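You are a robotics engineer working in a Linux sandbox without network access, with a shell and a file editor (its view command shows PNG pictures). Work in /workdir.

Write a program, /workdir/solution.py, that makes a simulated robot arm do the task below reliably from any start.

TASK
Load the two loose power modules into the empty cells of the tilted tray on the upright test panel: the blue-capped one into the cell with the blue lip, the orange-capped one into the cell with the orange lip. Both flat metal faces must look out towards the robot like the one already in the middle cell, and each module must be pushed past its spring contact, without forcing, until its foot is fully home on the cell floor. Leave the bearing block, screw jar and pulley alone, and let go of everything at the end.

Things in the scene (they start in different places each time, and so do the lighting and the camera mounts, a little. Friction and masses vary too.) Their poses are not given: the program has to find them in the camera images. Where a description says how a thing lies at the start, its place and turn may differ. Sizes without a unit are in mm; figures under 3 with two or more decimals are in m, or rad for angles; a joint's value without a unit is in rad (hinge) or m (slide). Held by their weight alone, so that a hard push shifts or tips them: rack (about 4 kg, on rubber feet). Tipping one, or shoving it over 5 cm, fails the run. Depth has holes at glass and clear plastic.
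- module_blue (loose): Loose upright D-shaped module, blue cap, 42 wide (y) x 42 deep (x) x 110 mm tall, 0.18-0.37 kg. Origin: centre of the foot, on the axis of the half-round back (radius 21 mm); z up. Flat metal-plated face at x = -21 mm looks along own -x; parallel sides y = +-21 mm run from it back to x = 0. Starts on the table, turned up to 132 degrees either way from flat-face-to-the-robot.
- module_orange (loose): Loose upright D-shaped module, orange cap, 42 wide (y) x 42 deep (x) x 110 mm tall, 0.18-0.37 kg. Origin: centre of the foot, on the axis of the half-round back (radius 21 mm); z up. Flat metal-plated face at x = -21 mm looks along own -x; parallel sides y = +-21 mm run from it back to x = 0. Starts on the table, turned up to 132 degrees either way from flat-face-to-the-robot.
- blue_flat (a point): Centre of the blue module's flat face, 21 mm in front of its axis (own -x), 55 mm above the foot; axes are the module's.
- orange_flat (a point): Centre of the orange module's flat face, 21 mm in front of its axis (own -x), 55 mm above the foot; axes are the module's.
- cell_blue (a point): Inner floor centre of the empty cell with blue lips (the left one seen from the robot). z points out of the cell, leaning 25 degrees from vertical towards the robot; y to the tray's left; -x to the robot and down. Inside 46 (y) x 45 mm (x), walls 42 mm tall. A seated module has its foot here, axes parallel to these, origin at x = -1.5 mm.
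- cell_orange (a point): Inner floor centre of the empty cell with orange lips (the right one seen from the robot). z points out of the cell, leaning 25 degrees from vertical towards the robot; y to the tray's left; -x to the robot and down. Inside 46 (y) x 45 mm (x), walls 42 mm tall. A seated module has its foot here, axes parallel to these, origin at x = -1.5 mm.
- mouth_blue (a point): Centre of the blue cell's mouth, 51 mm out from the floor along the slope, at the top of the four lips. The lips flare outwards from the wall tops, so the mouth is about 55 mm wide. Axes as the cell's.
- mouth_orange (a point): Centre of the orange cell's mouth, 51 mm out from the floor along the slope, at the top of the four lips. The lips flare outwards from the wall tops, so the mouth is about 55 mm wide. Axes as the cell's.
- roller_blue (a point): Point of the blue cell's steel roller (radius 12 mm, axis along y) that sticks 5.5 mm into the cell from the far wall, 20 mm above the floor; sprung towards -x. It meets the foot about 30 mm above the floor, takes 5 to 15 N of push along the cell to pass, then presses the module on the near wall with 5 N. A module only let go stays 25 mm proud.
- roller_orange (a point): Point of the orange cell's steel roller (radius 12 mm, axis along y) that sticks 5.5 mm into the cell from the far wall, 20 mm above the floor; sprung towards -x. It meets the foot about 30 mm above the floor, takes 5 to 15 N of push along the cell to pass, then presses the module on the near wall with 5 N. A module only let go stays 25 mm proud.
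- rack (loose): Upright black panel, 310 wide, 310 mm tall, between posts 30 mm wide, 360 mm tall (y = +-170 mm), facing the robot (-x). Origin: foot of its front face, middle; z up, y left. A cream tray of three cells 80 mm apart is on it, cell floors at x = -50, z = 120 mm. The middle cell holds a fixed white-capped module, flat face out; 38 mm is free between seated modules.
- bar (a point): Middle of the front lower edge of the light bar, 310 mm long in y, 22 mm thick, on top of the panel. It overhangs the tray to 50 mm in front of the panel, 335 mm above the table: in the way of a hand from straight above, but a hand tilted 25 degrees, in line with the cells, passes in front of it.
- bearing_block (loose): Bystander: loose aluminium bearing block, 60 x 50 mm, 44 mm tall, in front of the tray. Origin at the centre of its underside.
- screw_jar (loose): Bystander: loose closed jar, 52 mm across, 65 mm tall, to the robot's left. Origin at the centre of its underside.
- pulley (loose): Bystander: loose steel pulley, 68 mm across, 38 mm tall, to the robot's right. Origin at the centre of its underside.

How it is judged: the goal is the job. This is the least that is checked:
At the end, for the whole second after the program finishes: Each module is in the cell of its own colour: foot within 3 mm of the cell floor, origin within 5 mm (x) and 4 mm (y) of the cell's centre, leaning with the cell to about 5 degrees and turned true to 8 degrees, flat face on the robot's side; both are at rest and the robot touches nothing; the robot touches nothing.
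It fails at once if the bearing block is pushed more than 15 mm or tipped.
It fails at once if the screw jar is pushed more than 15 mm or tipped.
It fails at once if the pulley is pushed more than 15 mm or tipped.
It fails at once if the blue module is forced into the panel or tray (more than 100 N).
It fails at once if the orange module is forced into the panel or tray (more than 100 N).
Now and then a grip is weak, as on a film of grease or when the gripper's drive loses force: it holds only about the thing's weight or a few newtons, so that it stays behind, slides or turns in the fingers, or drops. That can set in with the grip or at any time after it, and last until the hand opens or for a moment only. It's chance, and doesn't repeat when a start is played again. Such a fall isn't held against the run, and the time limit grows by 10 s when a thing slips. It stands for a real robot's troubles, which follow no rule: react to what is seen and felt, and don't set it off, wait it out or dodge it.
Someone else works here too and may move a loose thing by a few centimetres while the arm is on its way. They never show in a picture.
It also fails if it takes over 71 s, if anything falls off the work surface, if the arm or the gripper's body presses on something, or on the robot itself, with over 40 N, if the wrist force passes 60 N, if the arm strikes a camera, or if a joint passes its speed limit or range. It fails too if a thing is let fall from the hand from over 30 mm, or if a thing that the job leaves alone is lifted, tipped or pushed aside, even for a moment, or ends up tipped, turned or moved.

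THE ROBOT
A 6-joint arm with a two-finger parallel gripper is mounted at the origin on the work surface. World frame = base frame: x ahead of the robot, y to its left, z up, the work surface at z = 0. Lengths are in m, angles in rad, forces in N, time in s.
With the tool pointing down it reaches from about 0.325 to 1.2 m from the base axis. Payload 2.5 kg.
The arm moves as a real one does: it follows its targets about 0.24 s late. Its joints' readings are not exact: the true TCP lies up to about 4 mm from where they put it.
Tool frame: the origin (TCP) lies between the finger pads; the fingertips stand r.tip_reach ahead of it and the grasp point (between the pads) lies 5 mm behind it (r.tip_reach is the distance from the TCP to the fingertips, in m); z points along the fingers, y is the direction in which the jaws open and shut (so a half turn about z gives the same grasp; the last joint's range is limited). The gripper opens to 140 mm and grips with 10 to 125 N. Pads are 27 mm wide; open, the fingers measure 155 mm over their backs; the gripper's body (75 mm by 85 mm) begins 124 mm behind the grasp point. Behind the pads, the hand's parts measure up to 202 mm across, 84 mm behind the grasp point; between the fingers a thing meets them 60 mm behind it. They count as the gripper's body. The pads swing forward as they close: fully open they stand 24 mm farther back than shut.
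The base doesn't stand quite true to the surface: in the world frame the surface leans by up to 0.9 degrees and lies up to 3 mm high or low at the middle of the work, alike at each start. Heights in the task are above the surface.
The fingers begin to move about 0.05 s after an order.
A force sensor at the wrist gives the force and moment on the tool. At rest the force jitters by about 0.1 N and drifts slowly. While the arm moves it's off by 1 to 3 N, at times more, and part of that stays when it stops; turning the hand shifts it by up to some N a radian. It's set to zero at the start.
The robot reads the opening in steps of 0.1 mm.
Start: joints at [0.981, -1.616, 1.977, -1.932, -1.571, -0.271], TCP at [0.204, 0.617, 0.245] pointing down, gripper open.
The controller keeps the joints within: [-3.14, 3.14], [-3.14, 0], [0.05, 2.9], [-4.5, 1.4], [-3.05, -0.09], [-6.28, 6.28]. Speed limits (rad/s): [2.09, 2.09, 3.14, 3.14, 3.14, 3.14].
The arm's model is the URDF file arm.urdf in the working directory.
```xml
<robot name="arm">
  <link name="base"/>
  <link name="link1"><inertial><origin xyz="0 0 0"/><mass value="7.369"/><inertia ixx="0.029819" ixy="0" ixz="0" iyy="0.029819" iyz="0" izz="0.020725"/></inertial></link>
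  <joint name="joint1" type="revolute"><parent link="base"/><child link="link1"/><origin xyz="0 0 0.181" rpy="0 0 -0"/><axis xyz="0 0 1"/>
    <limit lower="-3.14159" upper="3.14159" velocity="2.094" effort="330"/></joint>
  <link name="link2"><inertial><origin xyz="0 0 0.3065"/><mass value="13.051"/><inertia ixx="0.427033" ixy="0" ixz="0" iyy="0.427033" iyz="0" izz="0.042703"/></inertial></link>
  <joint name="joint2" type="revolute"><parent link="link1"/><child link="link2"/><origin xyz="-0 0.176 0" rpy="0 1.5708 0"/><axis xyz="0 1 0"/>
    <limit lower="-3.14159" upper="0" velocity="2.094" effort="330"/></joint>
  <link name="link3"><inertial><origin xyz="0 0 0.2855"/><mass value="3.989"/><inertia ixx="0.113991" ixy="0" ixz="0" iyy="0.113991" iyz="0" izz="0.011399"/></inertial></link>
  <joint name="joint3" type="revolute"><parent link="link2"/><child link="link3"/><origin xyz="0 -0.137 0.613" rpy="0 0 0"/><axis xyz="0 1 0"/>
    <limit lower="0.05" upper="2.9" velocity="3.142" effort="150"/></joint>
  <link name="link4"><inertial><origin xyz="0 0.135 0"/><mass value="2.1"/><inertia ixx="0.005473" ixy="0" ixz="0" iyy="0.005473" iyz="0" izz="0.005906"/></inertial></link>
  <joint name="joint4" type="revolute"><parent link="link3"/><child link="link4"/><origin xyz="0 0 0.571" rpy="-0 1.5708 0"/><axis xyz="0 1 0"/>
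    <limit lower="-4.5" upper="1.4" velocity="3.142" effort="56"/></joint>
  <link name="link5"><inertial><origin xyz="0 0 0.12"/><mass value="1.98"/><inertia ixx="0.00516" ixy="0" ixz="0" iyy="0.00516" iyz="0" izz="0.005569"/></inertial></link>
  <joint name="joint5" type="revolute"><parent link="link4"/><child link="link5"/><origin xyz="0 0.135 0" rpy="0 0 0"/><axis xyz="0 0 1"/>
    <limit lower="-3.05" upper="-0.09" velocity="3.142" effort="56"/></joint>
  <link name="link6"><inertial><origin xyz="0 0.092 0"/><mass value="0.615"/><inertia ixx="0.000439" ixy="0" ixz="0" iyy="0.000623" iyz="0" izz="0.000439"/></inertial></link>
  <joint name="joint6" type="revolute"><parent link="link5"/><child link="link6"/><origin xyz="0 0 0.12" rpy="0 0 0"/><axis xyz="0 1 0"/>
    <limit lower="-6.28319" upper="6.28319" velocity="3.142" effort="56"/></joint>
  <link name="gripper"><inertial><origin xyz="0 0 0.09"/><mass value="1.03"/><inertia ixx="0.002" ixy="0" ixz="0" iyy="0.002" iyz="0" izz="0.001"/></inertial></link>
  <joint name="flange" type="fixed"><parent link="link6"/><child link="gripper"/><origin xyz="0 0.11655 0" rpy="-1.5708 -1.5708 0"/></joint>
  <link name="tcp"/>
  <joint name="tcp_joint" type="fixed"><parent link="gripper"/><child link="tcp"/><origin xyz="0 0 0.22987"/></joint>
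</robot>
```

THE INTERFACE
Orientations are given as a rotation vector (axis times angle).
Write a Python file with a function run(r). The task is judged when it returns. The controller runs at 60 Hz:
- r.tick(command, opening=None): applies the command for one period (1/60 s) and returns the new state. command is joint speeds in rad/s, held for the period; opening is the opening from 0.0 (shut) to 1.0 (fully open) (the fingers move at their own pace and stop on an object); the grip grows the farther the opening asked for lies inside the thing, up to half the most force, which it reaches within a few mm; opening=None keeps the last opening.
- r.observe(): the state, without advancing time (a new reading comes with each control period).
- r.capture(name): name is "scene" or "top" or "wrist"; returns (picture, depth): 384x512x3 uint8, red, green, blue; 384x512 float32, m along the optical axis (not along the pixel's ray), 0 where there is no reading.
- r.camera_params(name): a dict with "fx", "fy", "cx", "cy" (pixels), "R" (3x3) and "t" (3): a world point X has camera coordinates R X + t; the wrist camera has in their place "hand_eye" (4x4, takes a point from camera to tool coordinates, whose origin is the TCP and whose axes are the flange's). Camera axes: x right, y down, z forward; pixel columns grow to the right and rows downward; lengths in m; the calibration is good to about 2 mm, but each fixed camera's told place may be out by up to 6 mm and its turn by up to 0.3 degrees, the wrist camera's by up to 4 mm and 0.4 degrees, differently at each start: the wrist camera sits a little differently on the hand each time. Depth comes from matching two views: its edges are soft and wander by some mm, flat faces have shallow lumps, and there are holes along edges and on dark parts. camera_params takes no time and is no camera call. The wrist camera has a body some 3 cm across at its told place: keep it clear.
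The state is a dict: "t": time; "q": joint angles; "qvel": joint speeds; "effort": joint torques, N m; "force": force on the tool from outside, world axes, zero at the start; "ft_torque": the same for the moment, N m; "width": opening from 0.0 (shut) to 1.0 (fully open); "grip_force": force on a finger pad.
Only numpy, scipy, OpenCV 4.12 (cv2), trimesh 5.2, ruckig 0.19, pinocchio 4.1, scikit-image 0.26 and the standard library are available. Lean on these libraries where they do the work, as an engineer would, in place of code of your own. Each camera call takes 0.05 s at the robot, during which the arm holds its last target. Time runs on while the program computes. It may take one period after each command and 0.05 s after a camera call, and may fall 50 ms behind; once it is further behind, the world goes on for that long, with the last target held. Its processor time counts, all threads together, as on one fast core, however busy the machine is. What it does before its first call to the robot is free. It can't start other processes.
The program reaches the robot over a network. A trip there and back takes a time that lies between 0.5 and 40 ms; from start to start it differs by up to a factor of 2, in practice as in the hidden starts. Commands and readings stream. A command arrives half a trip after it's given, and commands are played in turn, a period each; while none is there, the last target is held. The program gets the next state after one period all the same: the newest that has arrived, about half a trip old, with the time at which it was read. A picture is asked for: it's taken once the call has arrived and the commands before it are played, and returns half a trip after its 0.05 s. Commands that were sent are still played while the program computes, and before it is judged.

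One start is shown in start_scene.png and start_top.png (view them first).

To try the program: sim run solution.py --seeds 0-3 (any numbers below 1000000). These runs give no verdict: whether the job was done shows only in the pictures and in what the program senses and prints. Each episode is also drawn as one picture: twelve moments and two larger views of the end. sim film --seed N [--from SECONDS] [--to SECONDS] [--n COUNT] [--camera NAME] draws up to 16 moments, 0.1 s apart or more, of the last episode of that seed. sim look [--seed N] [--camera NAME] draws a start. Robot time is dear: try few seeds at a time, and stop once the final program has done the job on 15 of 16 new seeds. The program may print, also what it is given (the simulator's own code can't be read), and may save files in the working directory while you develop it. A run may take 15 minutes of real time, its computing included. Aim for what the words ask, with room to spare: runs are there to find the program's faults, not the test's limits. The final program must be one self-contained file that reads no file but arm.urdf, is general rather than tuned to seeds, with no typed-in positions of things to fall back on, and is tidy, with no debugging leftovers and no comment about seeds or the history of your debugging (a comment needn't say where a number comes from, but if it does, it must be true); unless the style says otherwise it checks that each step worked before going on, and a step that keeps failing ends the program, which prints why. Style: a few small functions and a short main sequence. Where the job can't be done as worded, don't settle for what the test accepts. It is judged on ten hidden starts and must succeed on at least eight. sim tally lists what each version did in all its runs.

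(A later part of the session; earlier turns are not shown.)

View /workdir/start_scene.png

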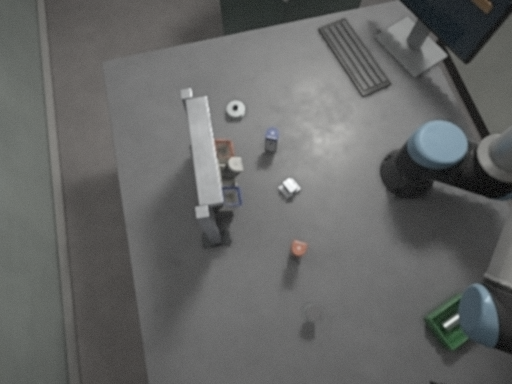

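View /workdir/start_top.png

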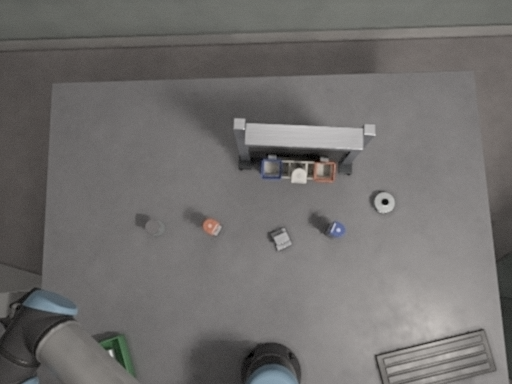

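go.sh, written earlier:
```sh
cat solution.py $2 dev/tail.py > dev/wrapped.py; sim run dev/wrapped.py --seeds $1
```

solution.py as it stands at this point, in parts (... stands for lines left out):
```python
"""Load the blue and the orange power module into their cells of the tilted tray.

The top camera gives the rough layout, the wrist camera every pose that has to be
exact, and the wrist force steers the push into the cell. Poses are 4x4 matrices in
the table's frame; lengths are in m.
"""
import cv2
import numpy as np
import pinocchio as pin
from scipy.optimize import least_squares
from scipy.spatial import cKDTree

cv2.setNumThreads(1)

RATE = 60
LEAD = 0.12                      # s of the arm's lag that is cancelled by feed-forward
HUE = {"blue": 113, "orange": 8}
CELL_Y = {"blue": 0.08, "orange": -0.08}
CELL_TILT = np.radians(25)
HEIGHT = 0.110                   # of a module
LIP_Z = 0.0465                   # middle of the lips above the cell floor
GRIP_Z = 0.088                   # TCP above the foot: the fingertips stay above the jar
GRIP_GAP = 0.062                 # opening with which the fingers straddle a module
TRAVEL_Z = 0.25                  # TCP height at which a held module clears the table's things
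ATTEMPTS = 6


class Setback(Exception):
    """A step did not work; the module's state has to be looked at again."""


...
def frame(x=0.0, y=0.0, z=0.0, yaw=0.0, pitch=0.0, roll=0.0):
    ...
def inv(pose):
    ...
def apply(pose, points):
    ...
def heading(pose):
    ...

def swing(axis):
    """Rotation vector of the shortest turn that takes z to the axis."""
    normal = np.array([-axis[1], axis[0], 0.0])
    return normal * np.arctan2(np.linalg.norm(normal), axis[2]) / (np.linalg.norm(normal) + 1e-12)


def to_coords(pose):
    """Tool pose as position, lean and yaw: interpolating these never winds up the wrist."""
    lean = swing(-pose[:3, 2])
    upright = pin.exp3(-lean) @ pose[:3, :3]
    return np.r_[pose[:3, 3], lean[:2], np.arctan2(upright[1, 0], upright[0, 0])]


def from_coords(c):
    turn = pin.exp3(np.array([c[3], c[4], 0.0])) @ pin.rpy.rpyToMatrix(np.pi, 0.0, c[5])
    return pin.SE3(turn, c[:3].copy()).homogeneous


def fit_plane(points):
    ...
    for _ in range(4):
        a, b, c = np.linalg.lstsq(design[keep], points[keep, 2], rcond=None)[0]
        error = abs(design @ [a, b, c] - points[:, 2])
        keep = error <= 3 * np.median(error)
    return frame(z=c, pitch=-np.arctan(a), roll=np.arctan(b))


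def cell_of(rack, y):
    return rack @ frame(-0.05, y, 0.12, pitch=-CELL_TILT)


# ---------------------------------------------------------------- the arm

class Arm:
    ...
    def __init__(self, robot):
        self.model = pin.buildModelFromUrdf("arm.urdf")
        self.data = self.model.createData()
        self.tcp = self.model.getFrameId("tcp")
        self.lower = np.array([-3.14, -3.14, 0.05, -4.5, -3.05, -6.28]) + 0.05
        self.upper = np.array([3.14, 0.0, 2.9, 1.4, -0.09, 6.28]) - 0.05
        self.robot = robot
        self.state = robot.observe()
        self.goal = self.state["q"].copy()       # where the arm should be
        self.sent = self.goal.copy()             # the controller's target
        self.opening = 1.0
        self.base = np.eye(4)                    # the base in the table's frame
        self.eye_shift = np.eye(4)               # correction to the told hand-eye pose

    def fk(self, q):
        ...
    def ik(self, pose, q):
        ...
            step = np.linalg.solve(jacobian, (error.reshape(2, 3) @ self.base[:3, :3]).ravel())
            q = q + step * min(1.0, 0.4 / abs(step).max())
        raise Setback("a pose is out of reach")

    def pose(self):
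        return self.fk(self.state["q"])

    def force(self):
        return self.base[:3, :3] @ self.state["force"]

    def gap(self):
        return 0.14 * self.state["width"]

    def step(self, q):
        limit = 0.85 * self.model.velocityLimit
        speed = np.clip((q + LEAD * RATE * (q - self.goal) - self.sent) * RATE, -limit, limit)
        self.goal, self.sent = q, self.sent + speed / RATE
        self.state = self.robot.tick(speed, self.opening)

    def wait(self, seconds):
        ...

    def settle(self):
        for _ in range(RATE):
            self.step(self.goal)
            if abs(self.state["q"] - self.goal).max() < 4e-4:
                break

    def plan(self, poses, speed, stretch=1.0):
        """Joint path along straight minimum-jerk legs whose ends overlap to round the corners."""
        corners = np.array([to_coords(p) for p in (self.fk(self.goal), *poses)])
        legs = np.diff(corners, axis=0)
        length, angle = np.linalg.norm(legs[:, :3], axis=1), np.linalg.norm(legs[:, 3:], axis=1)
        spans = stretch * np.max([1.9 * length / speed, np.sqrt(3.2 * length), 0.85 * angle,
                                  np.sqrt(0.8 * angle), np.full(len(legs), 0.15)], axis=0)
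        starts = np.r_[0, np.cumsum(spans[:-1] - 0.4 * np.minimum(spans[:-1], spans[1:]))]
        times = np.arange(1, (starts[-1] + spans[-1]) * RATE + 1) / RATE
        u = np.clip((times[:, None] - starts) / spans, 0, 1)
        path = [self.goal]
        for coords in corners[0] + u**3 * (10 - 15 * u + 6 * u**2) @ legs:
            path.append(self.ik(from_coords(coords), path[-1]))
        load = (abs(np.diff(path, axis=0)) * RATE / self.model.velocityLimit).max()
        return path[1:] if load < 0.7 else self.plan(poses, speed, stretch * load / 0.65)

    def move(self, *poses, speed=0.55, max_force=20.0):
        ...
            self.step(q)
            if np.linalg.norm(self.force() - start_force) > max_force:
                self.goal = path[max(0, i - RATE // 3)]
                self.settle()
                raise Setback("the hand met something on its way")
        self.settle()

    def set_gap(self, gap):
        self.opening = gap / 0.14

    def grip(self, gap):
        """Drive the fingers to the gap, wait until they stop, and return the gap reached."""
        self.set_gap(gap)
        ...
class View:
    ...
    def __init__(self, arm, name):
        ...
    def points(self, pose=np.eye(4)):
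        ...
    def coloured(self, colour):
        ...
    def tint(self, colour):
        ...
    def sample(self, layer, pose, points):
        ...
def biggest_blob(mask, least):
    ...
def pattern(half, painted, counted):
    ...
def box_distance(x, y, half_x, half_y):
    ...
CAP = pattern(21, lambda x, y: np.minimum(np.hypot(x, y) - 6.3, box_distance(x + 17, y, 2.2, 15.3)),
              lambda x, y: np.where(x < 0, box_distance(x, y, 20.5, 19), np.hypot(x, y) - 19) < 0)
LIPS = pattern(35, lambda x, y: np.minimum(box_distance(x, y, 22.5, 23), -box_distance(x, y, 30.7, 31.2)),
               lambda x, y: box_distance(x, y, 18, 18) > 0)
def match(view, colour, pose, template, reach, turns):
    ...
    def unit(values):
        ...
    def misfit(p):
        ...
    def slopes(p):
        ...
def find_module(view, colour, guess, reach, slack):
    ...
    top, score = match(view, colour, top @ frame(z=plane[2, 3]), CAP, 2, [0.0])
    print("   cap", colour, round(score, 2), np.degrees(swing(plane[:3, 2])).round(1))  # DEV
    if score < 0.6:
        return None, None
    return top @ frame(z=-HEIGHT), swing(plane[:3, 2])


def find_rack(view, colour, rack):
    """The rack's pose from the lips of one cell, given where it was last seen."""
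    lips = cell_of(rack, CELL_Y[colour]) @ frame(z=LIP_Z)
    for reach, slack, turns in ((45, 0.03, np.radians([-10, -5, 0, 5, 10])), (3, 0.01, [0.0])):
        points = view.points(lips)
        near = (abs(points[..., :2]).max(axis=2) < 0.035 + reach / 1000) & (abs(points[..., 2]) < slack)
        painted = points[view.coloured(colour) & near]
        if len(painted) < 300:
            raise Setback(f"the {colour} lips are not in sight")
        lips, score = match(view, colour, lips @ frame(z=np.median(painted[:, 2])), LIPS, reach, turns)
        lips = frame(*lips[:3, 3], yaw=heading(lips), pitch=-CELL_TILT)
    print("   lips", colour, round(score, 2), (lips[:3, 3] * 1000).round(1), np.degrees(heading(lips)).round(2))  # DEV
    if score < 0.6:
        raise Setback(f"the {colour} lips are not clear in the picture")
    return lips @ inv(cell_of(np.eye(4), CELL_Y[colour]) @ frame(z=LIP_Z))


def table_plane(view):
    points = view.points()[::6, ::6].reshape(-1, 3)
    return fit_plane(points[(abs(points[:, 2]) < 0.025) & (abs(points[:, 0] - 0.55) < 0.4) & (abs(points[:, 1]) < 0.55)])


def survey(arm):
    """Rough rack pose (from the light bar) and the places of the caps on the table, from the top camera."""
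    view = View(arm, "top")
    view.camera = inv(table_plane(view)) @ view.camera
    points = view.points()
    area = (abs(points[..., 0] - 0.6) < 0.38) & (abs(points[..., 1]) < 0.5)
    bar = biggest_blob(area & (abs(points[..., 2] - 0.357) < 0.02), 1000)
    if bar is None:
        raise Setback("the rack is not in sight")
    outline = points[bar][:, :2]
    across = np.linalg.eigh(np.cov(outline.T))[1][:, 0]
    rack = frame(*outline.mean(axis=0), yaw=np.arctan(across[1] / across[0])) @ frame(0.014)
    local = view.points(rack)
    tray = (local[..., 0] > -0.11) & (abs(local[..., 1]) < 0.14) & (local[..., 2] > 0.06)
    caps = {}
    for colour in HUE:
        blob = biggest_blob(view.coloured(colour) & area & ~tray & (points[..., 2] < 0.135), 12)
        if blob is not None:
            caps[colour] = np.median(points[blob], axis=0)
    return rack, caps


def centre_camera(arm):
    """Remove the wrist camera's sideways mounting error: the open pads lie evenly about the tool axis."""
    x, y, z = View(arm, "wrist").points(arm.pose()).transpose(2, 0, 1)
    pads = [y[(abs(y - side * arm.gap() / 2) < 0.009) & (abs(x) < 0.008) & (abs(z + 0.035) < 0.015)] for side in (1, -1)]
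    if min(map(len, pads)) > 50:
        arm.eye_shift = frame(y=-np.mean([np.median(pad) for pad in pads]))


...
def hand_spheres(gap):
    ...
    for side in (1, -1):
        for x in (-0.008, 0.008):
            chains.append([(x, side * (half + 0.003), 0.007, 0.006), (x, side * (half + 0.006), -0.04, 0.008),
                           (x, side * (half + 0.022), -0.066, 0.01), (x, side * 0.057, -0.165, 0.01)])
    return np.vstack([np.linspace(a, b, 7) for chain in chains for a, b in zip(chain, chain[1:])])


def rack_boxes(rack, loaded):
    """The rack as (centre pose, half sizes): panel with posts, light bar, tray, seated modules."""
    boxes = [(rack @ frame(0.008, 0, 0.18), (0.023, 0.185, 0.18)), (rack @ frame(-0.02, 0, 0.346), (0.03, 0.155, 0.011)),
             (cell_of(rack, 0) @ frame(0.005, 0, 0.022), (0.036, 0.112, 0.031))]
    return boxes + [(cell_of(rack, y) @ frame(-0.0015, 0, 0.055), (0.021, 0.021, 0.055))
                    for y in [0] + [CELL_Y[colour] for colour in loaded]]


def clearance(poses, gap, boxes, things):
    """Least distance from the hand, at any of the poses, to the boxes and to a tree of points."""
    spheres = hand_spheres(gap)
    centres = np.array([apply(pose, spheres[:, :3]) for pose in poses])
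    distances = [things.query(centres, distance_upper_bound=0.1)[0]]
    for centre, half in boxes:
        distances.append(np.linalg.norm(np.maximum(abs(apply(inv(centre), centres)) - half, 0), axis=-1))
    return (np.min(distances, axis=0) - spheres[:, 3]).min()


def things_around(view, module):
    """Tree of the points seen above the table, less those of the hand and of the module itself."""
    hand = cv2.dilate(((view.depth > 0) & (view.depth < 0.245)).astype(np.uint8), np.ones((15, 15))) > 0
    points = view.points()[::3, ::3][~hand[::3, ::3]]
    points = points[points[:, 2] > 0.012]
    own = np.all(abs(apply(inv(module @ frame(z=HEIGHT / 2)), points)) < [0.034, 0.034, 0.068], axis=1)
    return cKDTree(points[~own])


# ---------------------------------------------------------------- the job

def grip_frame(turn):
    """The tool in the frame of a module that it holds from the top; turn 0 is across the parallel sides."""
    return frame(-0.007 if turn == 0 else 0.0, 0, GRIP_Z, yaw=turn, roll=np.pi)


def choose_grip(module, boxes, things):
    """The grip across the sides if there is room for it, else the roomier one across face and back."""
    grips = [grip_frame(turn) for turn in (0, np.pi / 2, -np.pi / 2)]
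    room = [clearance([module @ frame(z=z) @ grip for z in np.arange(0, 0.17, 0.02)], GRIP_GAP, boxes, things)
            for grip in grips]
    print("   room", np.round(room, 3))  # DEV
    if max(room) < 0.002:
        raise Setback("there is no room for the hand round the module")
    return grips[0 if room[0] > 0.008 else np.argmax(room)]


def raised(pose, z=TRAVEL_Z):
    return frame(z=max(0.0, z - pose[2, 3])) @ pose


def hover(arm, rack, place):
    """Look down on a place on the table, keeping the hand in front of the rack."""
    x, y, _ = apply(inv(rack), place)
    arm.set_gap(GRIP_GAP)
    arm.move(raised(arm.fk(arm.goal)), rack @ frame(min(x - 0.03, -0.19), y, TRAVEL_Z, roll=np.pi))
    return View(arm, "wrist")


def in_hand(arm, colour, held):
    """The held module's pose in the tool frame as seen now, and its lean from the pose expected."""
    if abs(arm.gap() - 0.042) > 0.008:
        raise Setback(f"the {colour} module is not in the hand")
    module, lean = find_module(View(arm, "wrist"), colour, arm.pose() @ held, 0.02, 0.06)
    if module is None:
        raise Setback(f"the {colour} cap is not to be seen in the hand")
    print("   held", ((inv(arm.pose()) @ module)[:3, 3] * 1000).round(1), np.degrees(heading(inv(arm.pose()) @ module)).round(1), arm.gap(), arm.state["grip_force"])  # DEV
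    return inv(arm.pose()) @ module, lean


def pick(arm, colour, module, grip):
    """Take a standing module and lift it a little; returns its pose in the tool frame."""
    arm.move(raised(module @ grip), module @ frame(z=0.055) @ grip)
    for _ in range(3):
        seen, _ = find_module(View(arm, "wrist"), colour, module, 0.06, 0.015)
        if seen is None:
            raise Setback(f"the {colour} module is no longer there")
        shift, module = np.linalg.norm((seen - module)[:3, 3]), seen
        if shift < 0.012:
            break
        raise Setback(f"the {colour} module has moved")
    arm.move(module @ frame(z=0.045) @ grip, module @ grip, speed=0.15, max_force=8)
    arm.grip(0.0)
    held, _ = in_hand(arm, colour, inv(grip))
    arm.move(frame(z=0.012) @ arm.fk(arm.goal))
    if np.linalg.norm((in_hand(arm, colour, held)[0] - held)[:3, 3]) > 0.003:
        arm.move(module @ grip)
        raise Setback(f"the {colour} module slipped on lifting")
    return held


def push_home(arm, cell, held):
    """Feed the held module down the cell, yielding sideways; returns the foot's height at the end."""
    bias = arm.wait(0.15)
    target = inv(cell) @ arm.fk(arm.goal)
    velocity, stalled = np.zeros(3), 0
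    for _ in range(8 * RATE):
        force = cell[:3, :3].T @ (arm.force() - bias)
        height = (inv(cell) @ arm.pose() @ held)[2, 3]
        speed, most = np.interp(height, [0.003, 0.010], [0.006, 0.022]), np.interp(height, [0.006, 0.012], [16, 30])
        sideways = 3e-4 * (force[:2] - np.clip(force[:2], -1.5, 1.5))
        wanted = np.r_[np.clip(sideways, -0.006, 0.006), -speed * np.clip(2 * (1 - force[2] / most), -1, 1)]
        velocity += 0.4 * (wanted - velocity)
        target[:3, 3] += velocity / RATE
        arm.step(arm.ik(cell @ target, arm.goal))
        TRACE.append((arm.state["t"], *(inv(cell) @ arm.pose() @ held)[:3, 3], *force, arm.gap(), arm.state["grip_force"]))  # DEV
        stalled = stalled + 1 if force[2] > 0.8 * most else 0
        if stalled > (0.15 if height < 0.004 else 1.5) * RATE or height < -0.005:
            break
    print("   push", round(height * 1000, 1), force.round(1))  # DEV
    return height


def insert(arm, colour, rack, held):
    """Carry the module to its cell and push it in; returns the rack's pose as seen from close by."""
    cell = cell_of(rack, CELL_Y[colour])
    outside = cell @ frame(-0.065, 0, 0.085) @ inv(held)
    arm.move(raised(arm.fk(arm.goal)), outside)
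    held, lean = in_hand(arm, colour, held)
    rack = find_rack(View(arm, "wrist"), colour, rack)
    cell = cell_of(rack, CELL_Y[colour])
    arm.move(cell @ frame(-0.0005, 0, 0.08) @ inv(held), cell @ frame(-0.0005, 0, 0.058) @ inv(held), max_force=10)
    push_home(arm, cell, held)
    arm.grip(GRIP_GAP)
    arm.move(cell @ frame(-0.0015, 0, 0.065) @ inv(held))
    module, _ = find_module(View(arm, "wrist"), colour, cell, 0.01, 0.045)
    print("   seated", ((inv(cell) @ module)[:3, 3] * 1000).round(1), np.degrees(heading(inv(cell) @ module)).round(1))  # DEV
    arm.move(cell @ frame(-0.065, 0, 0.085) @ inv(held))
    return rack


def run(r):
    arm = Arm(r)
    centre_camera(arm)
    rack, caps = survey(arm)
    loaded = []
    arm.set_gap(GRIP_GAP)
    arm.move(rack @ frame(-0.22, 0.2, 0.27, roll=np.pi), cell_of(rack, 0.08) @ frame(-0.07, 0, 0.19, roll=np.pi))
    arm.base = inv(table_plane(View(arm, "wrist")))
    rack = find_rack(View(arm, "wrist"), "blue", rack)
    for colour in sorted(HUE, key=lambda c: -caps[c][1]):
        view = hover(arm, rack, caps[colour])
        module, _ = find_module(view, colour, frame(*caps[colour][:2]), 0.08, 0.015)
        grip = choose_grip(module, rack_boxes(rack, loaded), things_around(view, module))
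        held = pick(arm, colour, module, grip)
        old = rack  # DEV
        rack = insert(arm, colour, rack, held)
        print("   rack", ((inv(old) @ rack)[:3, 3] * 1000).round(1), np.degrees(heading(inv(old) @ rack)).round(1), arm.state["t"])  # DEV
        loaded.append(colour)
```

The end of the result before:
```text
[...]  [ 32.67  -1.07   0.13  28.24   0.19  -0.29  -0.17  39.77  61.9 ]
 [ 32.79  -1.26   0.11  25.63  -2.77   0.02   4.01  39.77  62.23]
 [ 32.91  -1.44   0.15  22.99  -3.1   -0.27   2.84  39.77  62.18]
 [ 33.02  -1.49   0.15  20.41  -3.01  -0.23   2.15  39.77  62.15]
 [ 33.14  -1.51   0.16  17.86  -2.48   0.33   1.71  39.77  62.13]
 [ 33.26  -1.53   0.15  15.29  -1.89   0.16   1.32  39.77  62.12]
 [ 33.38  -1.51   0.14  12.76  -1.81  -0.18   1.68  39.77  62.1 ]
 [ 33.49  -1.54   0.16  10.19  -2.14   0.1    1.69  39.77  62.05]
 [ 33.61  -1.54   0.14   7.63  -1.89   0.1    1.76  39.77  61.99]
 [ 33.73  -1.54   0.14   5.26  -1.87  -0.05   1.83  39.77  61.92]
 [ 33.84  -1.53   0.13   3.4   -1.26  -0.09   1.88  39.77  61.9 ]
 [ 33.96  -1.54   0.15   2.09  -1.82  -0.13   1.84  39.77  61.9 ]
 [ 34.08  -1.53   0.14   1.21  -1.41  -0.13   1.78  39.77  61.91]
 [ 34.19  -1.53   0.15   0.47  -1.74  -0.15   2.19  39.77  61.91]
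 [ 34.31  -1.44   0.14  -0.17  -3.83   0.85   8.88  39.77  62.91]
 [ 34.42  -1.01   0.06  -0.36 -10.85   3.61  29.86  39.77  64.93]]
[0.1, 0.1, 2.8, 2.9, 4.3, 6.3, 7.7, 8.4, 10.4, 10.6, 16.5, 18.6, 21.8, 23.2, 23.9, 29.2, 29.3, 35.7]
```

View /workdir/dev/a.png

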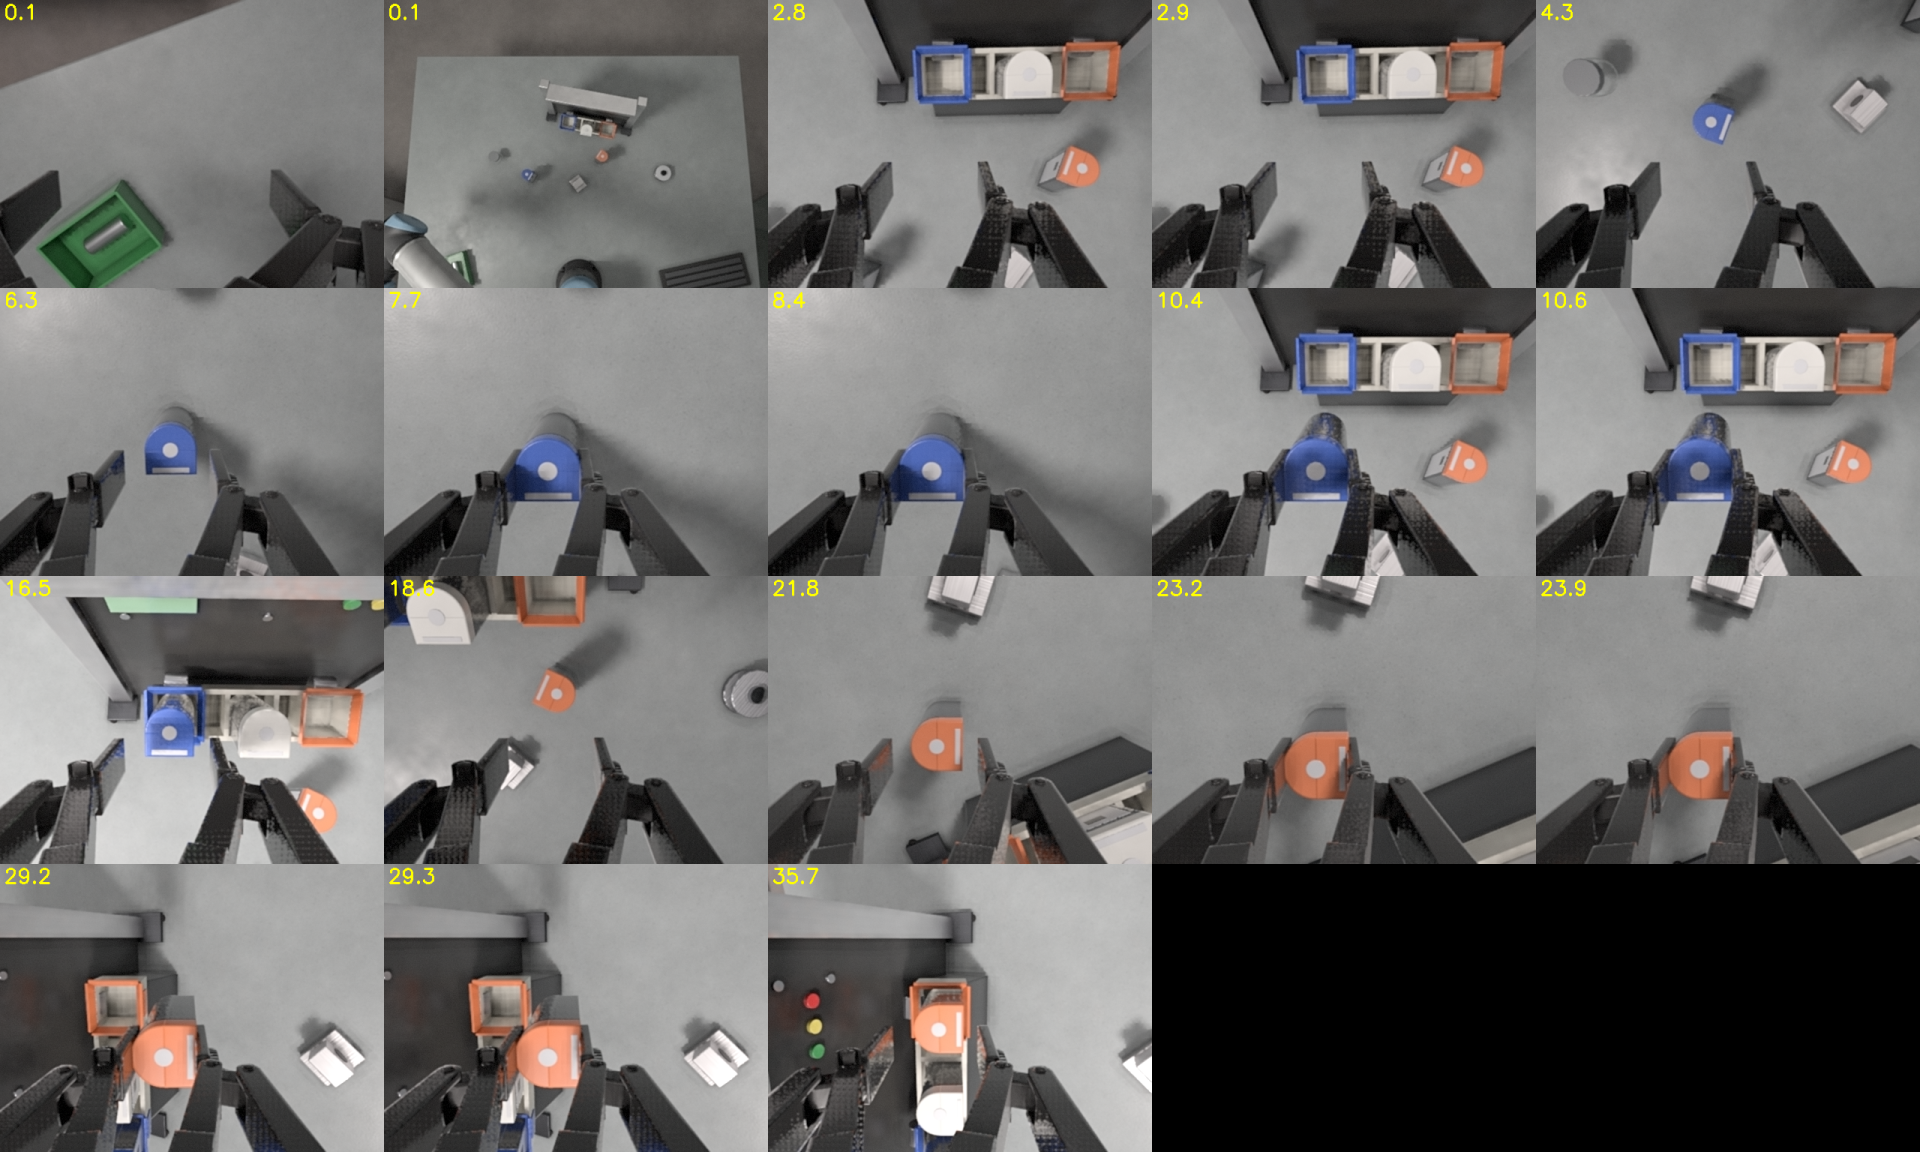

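```bash
cd /workdir; cp solution.py dev/v1_solution.py; python3 - <<'E'
s=open('solution.py').read()
def rep(a,b):
    global s
    assert s.count(a)==1,a
    s=s.replace(a,b)
def between(a,b,new):
    global s
    i=s.index(a);j=s.index(b,i) if b else len(s)
    s=s[:i]+new+s[j:]

rep('''TRAVEL_Z = 0.25 ''','''WIDE_GAP = 0.078                 # the same for a fallen module, whose place is known less well
TRAVEL_Z = 0.25 ''')
rep("ATTEMPTS = 6","ATTEMPTS = 7")
between('def to_coords','def from_coords','''def to_coords(pose, near_yaw):
    """Tool pose as position, lean and yaw; the yaw is the one nearest near_yaw that spares the wrist's range."""
    lean = swing(-pose[:3, 2])
    upright = pin.exp3(-lean) @ pose[:3, :3]
    yaws = np.arctan2(upright[1, 0], upright[0, 0]) + np.array([-2, 0, 2]) * np.pi
    return np.r_[pose[:3, 3], lean[:2], min(yaws[abs(yaws) < 4.3], key=lambda yaw: abs(yaw - near_yaw))]


''')
rep('''def cell_of(''','''def raised(pose):
    return frame(z=max(0.0, TRAVEL_Z - pose[2, 3])) @ pose


def cell_of(''')
rep('''        self.base = np.eye(4) ''','''        self.held = None                         # pose of the held module in the tool frame
        self.base = np.eye(4) ''')
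rep('''    def force(self):''','''    def wrist_points(self, q):
        """Centres of the three wrist joints' housings."""
        pin.forwardKinematics(self.model, self.data, q)
        return apply(self.base, np.array([self.data.oMi[joint].translation for joint in (4, 5, 6)]))

    def force(self):''')
rep('''    def step(self, q):''','''    def holding(self):
        return self.opening == 0 and 0.034 < self.gap() < 0.055

    def step(self, q):''')
rep('''    def plan(self, poses, speed, stretch=1.0):''','''    def corners(self, poses):
        """Coordinates of the present pose and of those to follow."""
        corners = [to_coords(self.fk(self.goal), self.goal[0] - self.goal[5])]
        for pose in poses:
            corners.append(to_coords(pose, corners[-1][5]))
        return np.array(corners)

    def plan(self, poses, speed, stretch=1.0):''')
rep("corners = np.array([to_coords(p) for p in (self.fk(self.goal), *poses)])","corners = self.corners(poses)")
rep('''    def set_gap(self, gap):''','''    def withdraw(self, distance):
        self.move(self.fk(self.goal) @ frame(z=-distance))

    def set_gap(self, gap):''')

rep('''def find_rack(''','''def find_fallen(view, colour):
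    """Pose of a module lying on the table (x up, z towards the cap), or None."""
    points = view.points()
    low = (points[..., 2] > 0.018) & (points[..., 2] < 0.055)
    blob = biggest_blob(view.coloured(colour) & low, 80)
    if blob is None:
        return None
    cap, body = points[blob][:, :2], points[::2, ::2][low[::2, ::2]][:, :2]
    centre = np.median(cap, axis=0)
    body = body[np.linalg.norm(body - centre, axis=1) < 0.125]

    def along_across(points, origin, axis):
        return (points - origin) @ axis, abs((points - origin) @ [-axis[1], axis[0]])

    def cover(axis):
        along, across = along_across(body, centre, axis)
        beside = across[(along < 0) & (along > -0.1)]
        return np.sum(beside < 0.021) - np.sum((beside > 0.026) & (beside < 0.036))

    axis = max(([np.cos(a), np.sin(a)] for a in np.radians(np.arange(0, 360, 5))), key=cover)
    for _ in range(3):
        end = np.percentile(along_across(cap, centre, axis)[0], 95)
        along, across = along_across(body, centre, axis)
        own = body[(along < end) & (along > end - HEIGHT) & (across < 0.026)]
        if len(own) < 300:
            return None
        centre, long_axis = own.mean(axis=0), np.linalg.eigh(np.cov(own.T))[1][:, 1]
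        axis = long_axis * np.sign(long_axis @ axis)
    foot = centre + axis * (np.percentile(along_across(cap, centre, axis)[0], 95) - HEIGHT)
    print("   fallen", foot.round(4), axis.round(3), len(own))  # DEV
    return frame(*foot, 0.021, yaw=np.arctan2(-axis[1], -axis[0]), pitch=-np.pi / 2)


def find_rack(''')
between('def survey(','def centre_camera','''def standing_things(points):
    """The points that are clear of the table, and copies below the low ones, which hide what is under them."""
    points = points[points[:, 2] > 0.02]
    low = points[points[:, 2] < 0.13]
    return np.vstack([points, low * [1, 1, 0.65], low * [1, 1, 0.3]])


def survey(arm):
    """From the top camera: the rack's rough pose, the caps on the table by colour, and a tree of all things."""
    view = View(arm, "top")
    view.camera = inv(table_plane(view)) @ view.camera
    points = view.points()
    area = (abs(points[..., 0] - 0.6) < 0.42) & (abs(points[..., 1]) < 0.55)
    bar = biggest_blob(area & (abs(points[..., 2] - 0.357) < 0.02), 1000)
    if bar is None:
        raise Setback("the rack is not in sight")
    outline = points[bar][:, :2]
    across = np.linalg.eigh(np.cov(outline.T))[1][:, 0]
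    rack = frame(*outline.mean(axis=0), yaw=np.arctan(across[1] / across[0])) @ frame(0.014)
    local = view.points(rack)
    tray = (local[..., 0] > -0.11) & (abs(local[..., 1]) < 0.14) & (local[..., 2] > 0.06)
    caps = {}
    for colour in HUE:
        blob = biggest_blob(view.coloured(colour) & area & ~tray & (points[..., 2] < 0.135), 8)
        if blob is not None:
            caps[colour] = np.median(points[blob], axis=0)
    solid = cv2.erode((area & (abs(points[..., 2] - 0.075) < 0.055)).astype(np.uint8), np.ones((2, 2))) > 0
    return rack, caps, cKDTree(standing_things(points[solid]))


''')
between('def rack_boxes',None,'''def rack_boxes(rack, loaded):
    """The rack as (centre pose, half sizes): panel with posts, light bar, pedestal, tray, seated modules."""
    boxes = [(rack @ frame(0.008, 0, 0.18), (0.023, 0.185, 0.18)),
             (rack @ frame(-0.02, 0, 0.346), (0.03, 0.155, 0.011)),
             (rack @ frame(-0.035, 0, 0.055), (0.035, 0.11, 0.055)),
             (cell_of(rack, 0) @ frame(0.005, 0, 0.022), (0.036, 0.112, 0.031))]
    return boxes + [(cell_of(rack, y) @ frame(-0.0015, 0, 0.055), (0.021, 0.021, 0.055))
                    for y in [0] + [CELL_Y[colour] for colour in loaded]]


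def room(arm, scene, poses, gap, things):
    """Least distance from hand and wrist to the rack and a tree of points, on the way through the poses."""
    corners, hand, q, spheres = arm.corners(poses), hand_spheres(gap), arm.goal, []
    for coords in np.vstack([np.linspace(a, b, 9)[1:] for a, b in zip(corners, corners[1:])]):
        pose = from_coords(coords)
        try:
            q = arm.ik(pose, q)
        except Setback:
            return -np.inf
        spheres += [np.c_[apply(pose, hand[:, :3]), hand[:, 3]], np.c_[arm.wrist_points(q), np.full(3, 0.075)]]
    centres, radii = np.hsplit(np.vstack(spheres), [3])
    distances = [things.query(centres, distance_upper_bound=0.1)[0]]
    for centre, half in rack_boxes(scene.rack, scene.loaded):
        distances.append(np.linalg.norm(np.maximum(abs(apply(inv(centre), centres)) - half, 0), axis=1))
    return (np.min(distances, axis=0) - radii[:, 0]).min()


def things_around(view, module):
    """Tree of the things in a wrist picture, less the hand and the module itself."""
    hand = cv2.dilate(((view.depth > 0) & (view.depth < 0.245)).astype(np.uint8), np.ones((15, 15))) > 0
    points = view.points()[::3, ::3][~hand[::3, ::3]]
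    own = np.all(abs(apply(inv(module @ frame(z=HEIGHT / 2)), points)) < [0.034, 0.034, 0.068], axis=1)
    return cKDTree(standing_things(points[~own]))


def choose_grip(arm, scene, module, options, things):
    """The first (grip, gap) option that leaves the hand ample room, or else the roomiest."""
    rooms = []
    for grip, gap in options:
        rooms.append(room(arm, scene, [raised(module @ grip), module @ grip], gap, things))
        if rooms[-1] > 0.008:
            break
    print("   room", np.round(rooms, 3))  # DEV
    if max(rooms) < 0.001:
        raise Setback("there is no room for the hand round the module")
    return options[np.argmax(rooms)]


def free_spot(arm, scene, posture):
    """A near, clear pose on the table for the held module; posture is its pose relative to the spot."""
    now = arm.fk(arm.goal)
    spots = [scene.rack @ frame(x, y, yaw=yaw) for x in (-0.2, -0.24, -0.28) for y in np.arange(-0.32, 0.33, 0.04)
             for yaw in np.radians(np.arange(0, 360, 45))]
    spots = [spot for spot in spots if np.hypot(*spot[:2, 3]) > 0.42 and scene.things.query(spot[:3, 3])[0] > 0.085]
    tools = [(spot @ posture @ inv(arm.held), spot @ posture) for spot in spots]
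    tools.sort(key=lambda t: np.linalg.norm((t[0] - now)[:3, 3]) + 0.15 * np.linalg.norm((t[0] - now)[:3, :3]))
    for tool, module in tools:
        if (room(arm, scene, [raised(tool), tool], GRIP_GAP, scene.things) > 0.02
                and np.hypot(*(tool @ frame(z=-0.35))[:2, 3]) > 0.33):
            return module
    raise Setback("there is no free spot on the table")


# ---------------------------------------------------------------- the steps

class Scene:
    """What is known of the work place. A colour missing from caps is not known to be on the table."""

    def __init__(self, arm):
        self.home = arm.pose()
        self.rack, self.caps, self.things = survey(arm)
        self.loaded = []

    def cell(self, colour):
        return cell_of(self.rack, CELL_Y[colour])


def top_grip(turn=0.0):
    """The tool in the frame of a module held from the top; turn 0 is across the parallel sides."""
    return frame(-0.007 if turn == 0 else 0.0, 0, GRIP_Z, yaw=turn, roll=np.pi)


def slant_grip(angle, turn):
    """The tool in the frame of a fallen module, at an angle from its axis, fingertips just off the table."""
    drop = 0.0125 * np.sin(angle) + 0.0135 * abs(np.cos(angle))
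    return frame(drop + 0.008 - 0.021, 0, 0.058, pitch=angle) @ frame(yaw=turn, roll=np.pi)


def look_at_cell(arm, scene, colour):
    """With the hand empty, look into a cell from in front of it."""
    arm.set_gap(GRIP_GAP)
    arm.move(scene.rack @ frame(-0.22, 0.18, 0.28, roll=np.pi), scene.cell(colour) @ frame(-0.07, 0, 0.19, roll=np.pi))
    return View(arm, "wrist")


def module_in_cell(view, scene, colour):
    """The module's pose in its cell's frame, if it stands in the cell true to it; else None."""
    cell = scene.cell(colour)
    module, lean = find_module(view, colour, cell, 0.01, 0.045)
    if module is None:
        return None
    module = inv(cell) @ module
    print("   in cell", (module[:3, 3] * 1000).round(1), np.degrees(heading(module)).round(1))  # DEV
    true = np.hypot(*module[:2, 3]) < 0.015 and abs(heading(module)) < 0.12 and np.linalg.norm(lean) < 0.2
    return module if true else None


def look_on_table(arm, scene, colour):
    """Hover over the module, in front of the rack; returns its pose and the things round it."""
    cap = scene.caps.pop(colour)
    x, y, z = apply(inv(scene.rack), cap)
    hover = scene.rack @ frame(min(x - (0.035 if z > 0.07 else 0.07), -0.19), y, TRAVEL_Z, roll=np.pi)
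    hover[:2, 3] *= max(1.0, 0.36 / np.hypot(*hover[:2, 3]))
    arm.set_gap(GRIP_GAP)
    arm.move(raised(arm.fk(arm.goal)), hover)
    view = View(arm, "wrist")
    module, _ = find_module(view, colour, frame(*cap[:2]), 0.08, 0.015)
    if module is None:
        module = find_fallen(view, colour)
    if module is None:
        raise Setback("it is not where it was last seen")
    scene.caps[colour] = (module @ frame(z=HEIGHT))[:3, 3]
    return module, things_around(view, module)


def close_on(arm, module):
    """Close the fingers on a module and check that they grip it firmly."""
    arm.grip(0.0)
    arm.held = inv(arm.pose()) @ module
    if not arm.holding():
        raise Setback("the fingers did not close on it")


def check_held(arm, colour):
    """Measure the module in the hand anew; returns how far it has slid, and objects if it has turned."""
    if not arm.holding():
        raise Setback("it fell from the hand")
    module, lean = find_module(View(arm, "wrist"), colour, arm.pose() @ arm.held, 0.02, 0.06)
    if module is None:
        raise Setback("its cap is not to be seen in the hand")
    turned = np.linalg.norm(lean) > np.radians(3)
    if turned:
        module = module @ frame(z=HEIGHT) @ pin.SE3(pin.exp3(lean), np.zeros(3)).homogeneous @ frame(z=-HEIGHT)
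    before, arm.held = arm.held, inv(arm.pose()) @ module
    print("   held", round(arm.state["t"], 1), (arm.held[:3, 3] * 1000).round(1), np.degrees(heading(arm.held)).round(1), round(arm.gap(), 4), round(arm.state["grip_force"]))  # DEV
    if turned:
        raise Setback("it turned in the fingers")
    return np.linalg.norm((arm.held - before)[:3, 3])


def pick(arm, scene, colour, module, things):
    """Take a standing module from the top, and lift it a little to see that it comes along."""
    crosswise = sorted((np.pi / 2, -np.pi / 2), key=lambda turn: abs(heading(module @ frame(yaw=turn))))
    grip, _ = choose_grip(arm, scene, module, [(top_grip(turn), GRIP_GAP) for turn in (0.0, *crosswise)], things)
    arm.move(raised(module @ grip), module @ frame(z=0.055) @ grip)
    seen, _ = find_module(View(arm, "wrist"), colour, module, 0.06, 0.015)
    if seen is None or np.linalg.norm((seen - module)[:3, 3]) > 0.014 or abs(heading(inv(module) @ seen)) > 0.15:
        raise Setback("it has been moved")
    arm.move(seen @ frame(z=0.045) @ grip, seen @ grip, speed=0.15, max_force=8)
    close_on(arm, seen)
    check_held(arm, colour)
    arm.move(frame(z=0.012) @ arm.fk(arm.goal))
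    if check_held(arm, colour) > 0.002 or arm.state["grip_force"] < 20:
        raise Setback("the grip is weak")
    del scene.caps[colour]


def bring_to_mouth(arm, scene, colour):
    """Carry the module in front of its cell, measure both in the same camera, and line them up."""
    arm.move(raised(arm.fk(arm.goal)), scene.cell(colour) @ frame(-0.065, 0, 0.085) @ inv(arm.held))
    check_held(arm, colour)
    scene.rack = find_rack(View(arm, "wrist"), colour, scene.rack)
    axis = scene.cell(colour) @ frame(-0.0005)
    arm.move(axis @ frame(z=0.08) @ inv(arm.held), axis @ frame(z=0.063) @ inv(arm.held), max_force=10)
    check_held(arm, colour)


def press(arm, floor, foot):
    """Feed the foot (a point in the tool frame) down the floor frame's z, yielding sideways, until it is resisted.

    Speed and force allowed depend on the height: past the lips, over the roller, onto the floor.
    Returns the height at which the foot would be if it had not slid in the fingers.
    """
    bias = arm.wait(0.12)
    target = inv(floor) @ arm.fk(arm.goal)
    while True:
        force = floor[:3, :3].T @ (arm.force() - bias)
        height = apply(inv(floor) @ arm.pose(), foot)[2]
        speed = np.interp(height, [0.002, 0.006, 0.034, 0.038], [0.004, 0.010, 0.010, 0.017])
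        most = np.interp(height, [0.008, 0.012, 0.036, 0.040], [13, 22, 22, 10])
        TRACE.append((arm.state["t"], *apply(inv(floor) @ arm.pose(), foot), *force, arm.gap(), arm.state["grip_force"]))  # DEV
        if force[2] > most or np.linalg.norm(force) > 30 or height < -0.006 or not arm.holding():
            break
        sideways = 3e-4 * (force[:2] - np.clip(force[:2], -1.5, 1.5))
        target[:3, 3] += np.r_[np.clip(sideways, -0.005, 0.005), -speed] / RATE
        arm.step(arm.ik(floor @ target, arm.goal))
    print("   press", round(arm.state["t"], 1), round(height * 1000, 1), force.round(1))  # DEV
    arm.step(arm.state["q"])
    return height


def release(arm, gap=GRIP_GAP):
    arm.grip(gap)
    arm.held = None


def seat(arm, scene, colour):
    """Push the held module down its cell, let go, and return its pose in the cell as then seen."""
    cell, held = scene.cell(colour), arm.held
    if press(arm, cell, held[:3, 3]) > 0.036 and arm.holding():
        raise Setback("it caught on the lips")
    release(arm)
    arm.withdraw(0.16 - (inv(cell) @ arm.pose())[2, 3])
    return module_in_cell(View(arm, "wrist"), scene, colour)


def grip_in_cell(arm, scene, colour, module):
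    """Take a fresh hold of a module that stands proud in its cell."""
    cell = scene.cell(colour)
    module = cell @ frame(*module[:3, 3])
    grip = top_grip(np.pi / 2 * round(heading(inv(cell) @ arm.pose() @ frame(roll=np.pi)) / (np.pi / 2)))
    arm.move(module @ frame(z=0.045) @ grip)
    arm.move(module @ grip, speed=0.15, max_force=8)
    close_on(arm, module)


def put_down(arm, scene, colour, module):
    """Lower the held module to a pose on the table and let go; a lying one rests 21 mm below its axis."""
    under = frame(*module[:2, 3], module[2, 3])
    if (arm.pose() @ arm.held)[2, 3] > module[2, 3] + 0.003:
        arm.move(frame(z=0.012) @ module @ inv(arm.held), speed=0.2, max_force=8)
        press(arm, under, arm.held[:3, 3])
    release(arm)
    scene.caps[colour] = (module @ frame(z=HEIGHT))[:3, 3]
    arm.move(raised(arm.fk(arm.goal)))


def stand_up(arm, scene, colour, module, things):
    """Stand a fallen module on a free spot; where only a steep grip fits, lay it there for the next try."""
    options = [(slant_grip(np.radians(angle), turn), gap) for angle in (45, 60, 90, 120)
               for gap in (WIDE_GAP, GRIP_GAP) for turn in (0.0, np.pi)]
    grip, gap = choose_grip(arm, scene, module, options, things)
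    arm.set_gap(gap)
    arm.move(raised(module @ grip), frame(z=0.045) @ module @ grip)
    arm.move(module @ grip, speed=0.06, max_force=8)
    close_on(arm, module)
    del scene.caps[colour]
    arm.move(raised(arm.fk(arm.goal)))
    if not arm.holding():
        raise Setback("it slipped on lifting")
    lying = frame(HEIGHT / 2, 0, 0.021, pitch=-np.pi / 2)
    spot = free_spot(arm, scene, np.eye(4) if grip[2, 2] < -0.4 else lying)
    arm.move(raised(spot @ grip), frame(z=0.04) @ spot @ grip)
    if not arm.holding():
        raise Setback("it fell from the hand")
    put_down(arm, scene, colour, spot)


def free_hand(arm, scene, colour):
    """After a setback, put down whatever is held and get the hand clear."""
    if not arm.holding():
        release(arm, max(GRIP_GAP, arm.gap()))
        arm.withdraw(0.07)
        return
    module = arm.pose() @ arm.held
    if module[2, 3] < 0.03:
        put_down(arm, scene, colour, frame(*module[:2, 3], yaw=heading(module)))
        return
    in_cell = inv(scene.cell(colour)) @ module
    if np.hypot(*in_cell[:2, 3]) < 0.06:
        out = scene.cell(colour) @ frame(z=max(0.0, 0.075 - in_cell[2, 3])) @ inv(scene.cell(colour)) @ arm.fk(arm.goal)
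        arm.move(out, scene.rack @ frame(-0.05) @ inv(scene.rack) @ out)
    spot = free_spot(arm, scene, np.eye(4))
    arm.move(raised(spot @ inv(arm.held)), frame(z=0.05) @ spot @ inv(arm.held))
    with suppress(Setback):
        check_held(arm, colour)
    if arm.holding():
        put_down(arm, scene, colour, spot)
    else:
        release(arm)


def fetch(arm, scene, colour):
    """Find the module wherever it is, and end with it in the hand at or in its cell."""
    if colour not in scene.caps:
        arm.move(raised(arm.fk(arm.goal)), scene.rack @ frame(-0.25, 0.15, 0.28, roll=np.pi), scene.home)
        _, scene.caps, scene.things = survey(arm)
    if colour not in scene.caps:
        module = module_in_cell(look_at_cell(arm, scene, colour), scene, colour)
        if module is None:
            raise Setback("it is neither on the table nor in its cell")
        grip_in_cell(arm, scene, colour, module)
        return
    module, things = look_on_table(arm, scene, colour)
    while module[2, 2] < 0.5:
        print(f"{colour} module: it lies on the table")
        stand_up(arm, scene, colour, module, things)
        module, things = look_on_table(arm, scene, colour)
    pick(arm, scene, colour, module, things)
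    bring_to_mouth(arm, scene, colour)


def load(arm, scene, colour):
    """Get one module fully home, starting over after a setback; returns whether it is."""
    module = None
    for _ in range(ATTEMPTS):
        try:
            if module is None:
                fetch(arm, scene, colour)
            else:
                grip_in_cell(arm, scene, colour, module)
            module = seat(arm, scene, colour)
            if module is None:
                raise Setback("it does not stand in its cell")
            if module[2, 3] < 0.0025:
                print(f"{colour} module: home at {arm.state['t']:.1f} s, foot seen {1000 * module[2, 3]:+.1f} mm from the floor")
                return True
            print(f"{colour} module: {1000 * module[2, 3]:.0f} mm proud, pushing again")
        except Setback as setback:
            print(f"{colour} module: {setback}")
            module = None
            free_hand(arm, scene, colour)
    return False


def prepare(arm):
    """Survey the work place, then fix the table's plane and the rack's pose as the wrist camera sees them."""
    centre_camera(arm)
    scene = Scene(arm)
    view = look_at_cell(arm, scene, "blue")
    arm.base = inv(table_plane(view))
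    view.camera = arm.base @ view.camera
    scene.rack = find_rack(view, "blue", scene.rack)
    return scene


def run(r):
    arm = Arm(r)
    try:
        scene = prepare(arm)
        tray = scene.cell("blue")[:3, 3] / 2 + scene.cell("orange")[:3, 3] / 2
        for colour in sorted(HUE, key=lambda c: np.linalg.norm(scene.caps.get(c, tray) - tray)):
            if not load(arm, scene, colour):
                raise Setback(f"the {colour} module is not home after {ATTEMPTS} attempts")
            scene.loaded.append(colour)
        print("Both modules are home.")
    except Setback as setback:
        print(f"Stopped: {setback}.")
''')
rep('import cv2\n','from contextlib import suppress\n\nimport cv2\n')
open('solution.py','w').write(s)
E
sed -i '/print("   cap"/s/.*/    if score < 0.85: print("   cap", colour, round(score, 2), np.degrees(swing(plane[:3, 2])).round(1))  # DEV/' solution.py
sh dev/go.sh 2-5
```

```text
seed 2: ran (45.03 s, 1.18 s of it while the program computed)
  peaks (forces smoothed over 0.04 s; joint_speed as a share of its limit): {'wrist_N': 17.09, 'joint_speed': 0.68}; upsets: ['module_blue was moved 19 mm at 5.9 s']
  printed:
    data/r14023235.pkl
       lips blue 0.89 [629.1 111.5 162.6] -8.57
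       room [0.036]
    blue module: it has been moved
       room [0.071]
       held 13.6 [ 7.1  0.5 88.4] 179.8 0.0402 62
       held 14.3 [ 7.1  0.5 88.5] 179.8 0.0402 62
       held 17.8 [ 7.2  0.4 88.4] -178.8 0.0402 62
       lips blue 0.89 [629.1 111.4 162.8] -8.34
       held 19.7 [ 7.2  0.4 88.5] -178.9 0.0402 62
       press 25.7 -0.4 [-3.5 -0.4 13.5]
       in cell [-2.1  0.1 -0.4] -0.7
    blue module: home at 26.9 s, foot seen -0.4 mm from the floor
       room [0.084]
       held 32.3 [ 6.9  0.5 88.5] -180.0 0.0402 62
       held 32.9 [ 6.8  0.5 88.5] -179.9 0.0402 62
       held 35.1 [ 7.   0.4 88.5] -179.7 0.0402 62
       lips orange 0.87 [603.5 -47.2 162. ] -9.48
       held 36.5 [ 7.   0.4 88.5] -179.8 0.0402 62
       press 42.3 -0.1 [-5.3  1.1 13.8]
       in cell [-1.9 -0.3 -0. ] -0.3
    orange module: home at 43.5 s, foot seen -0.0 mm from the floor
    Both modules are home.
seed 3: ran (41.88 s, 1.28 s of it while the program computed)
  peaks (forces smoothed over 0.04 s; joint_speed as a share of its limit): {'wrist_N': 15.25, 'joint_speed': 0.64}; upsets: ['module_blue was moved 25 mm at 1.3 s']
  printed:
    data/r14023235.pkl
       lips blue 0.9 [632.8  68.8 162.7] 2.67
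       room [0.044]
       held 6.9 [ 6.8  0.  88.6] -179.5 0.04 63
       held 7.5 [  6.9  -0.  100.1] 179.9 0.0412 16
    orange module: the grip is weak
       room [0.106]
       held 12.4 [ 6.9  0.  88.6] -179.5 0.04 63
       held 13.0 [ 6.9  0.  88.7] -179.5 0.04 62
       held 14.7 [ 6.9  0.  88.7] -179.5 0.04 62
       lips orange 0.9 [639.2 -91.9 162.4] 2.04
       held 15.9 [ 6.9 -0.  88.6] -179.7 0.04 62
       press 21.9 -0.5 [-4.5  1.5 13.6]
       in cell [-2.  -0.1 -0.3] 0.6
    orange module: home at 23.1 s, foot seen -0.3 mm from the floor
       room [0.041]
       held 28.5 [ 7.1  0.1 88.5] -179.8 0.04 63
       held 29.2 [ 7.1  0.1 88.6] -179.6 0.04 62
       held 31.9 [ 7.3  0.2 88.6] -179.8 0.04 62
       lips blue 0.91 [632.9  68.8 162.7] 2.88
       held 33.2 [ 7.2  0.2 88.6] -179.8 0.04 62
       press 39.2 -0.8 [-3.3  1.1 13.4]
       in cell [-1.7  0.6 -0.7] -0.4
    blue module: home at 40.4 s, foot seen -0.7 mm from the floor
    Both modules are home.
seed 4: ran (36.56 s, 1.12 s of it while the program computed)
  peaks (forces smoothed over 0.04 s; joint_speed as a share of its limit): {'wrist_N': 17.72, 'joint_speed': 0.63}
  printed:
    data/r14023236.pkl
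       lips blue 0.87 [650.9  78.6 162.1] -8.35
       room [0.114]
       held 7.0 [ 6.9  0.2 88.7] -180.0 0.0402 63
       held 7.7 [ 6.9  0.2 88.7] -179.9 0.0402 62
       held 9.4 [ 7.   0.3 88.7] 179.7 0.0402 62
       lips orange 0.91 [625.1 -80.2 161.8] -9.54
       held 10.7 [ 7.   0.3 88.7] 179.8 0.0402 62
       press 16.8 -1.0 [-5.   0.4 14.4]
       in cell [-1.8 -0.2 -0.4] 1.2
    orange module: home at 18.0 s, foot seen -0.4 mm from the floor
       room [0.047]
       held 23.2 [ 7.   0.3 88.7] -179.6 0.0402 63
       held 23.8 [ 7.   0.3 88.7] -179.7 0.0402 62
       held 26.3 [ 7.   0.3 88.7] -179.9 0.0402 62
       lips blue 0.9 [650.9  78.3 162.5] -8.23
       held 27.6 [ 7.   0.3 88.7] 180.0 0.0402 62
       press 33.9 -1.3 [-3.7  0.5 14. ]
       in cell [-1.8  0.7 -0.9] -0.3
    blue module: home at 35.0 s, foot seen -0.9 mm from the floor
    Both modules are home.
seed 5: ran (40.5 s, 1.12 s of it while the program computed)
  peaks (forces smoothed over 0.04 s; joint_speed as a share of its limit): {'wrist_N': 17.11, 'joint_speed': 0.64}
  printed:
    data/r14023296.pkl
       lips blue 0.91 [610.8 103.3 161.6] -4.52
       room [0.049]
       held 7.3 [ 7.1  0.3 88.8] -179.9 0.04 62
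       held 8.0 [ 7.1  0.3 88.8] -179.9 0.04 62
       held 11.0 [ 7.1  0.2 88.8] -179.5 0.04 62
       lips orange 0.89 [598.  -57.  161.1] -5.37
       held 12.3 [ 7.   0.2 88.8] -179.4 0.04 62
       press 18.5 -1.3 [-3.6  0.5 14.3]
       in cell [-1.2 -0.7 -0.6] 0.5
    orange module: home at 19.7 s, foot seen -0.6 mm from the floor
       room [0.042]
       held 25.5 [ 6.9  0.3 88.8] -179.7 0.04 63
       held 26.2 [ 6.9  0.3 88.8] -179.7 0.04 62
       held 29.6 [ 7.   0.1 88.8] -179.1 0.04 62
       lips blue 0.91 [610.9 103.3 161.8] -4.3
       held 31.5 [ 6.9  0.1 88.8] -179.0 0.04 62
       press 37.8 -1.9 [-3.1 -0.  13.9]
       in cell [-1.2 -0.  -1.3] -0.5
    blue module: home at 39.0 s, foot seen -1.3 mm from the floor
    Both modules are home.
seed 2 drawn, picture: /workdir/pics/film_12_2.png
seed 3 drawn, picture: /workdir/pics/film_12_3.png
seed 4 drawn, picture: /workdir/pics/film_12_4.png
seed 5 drawn, picture: /workdir/pics/film_12_5.png
4 run
```

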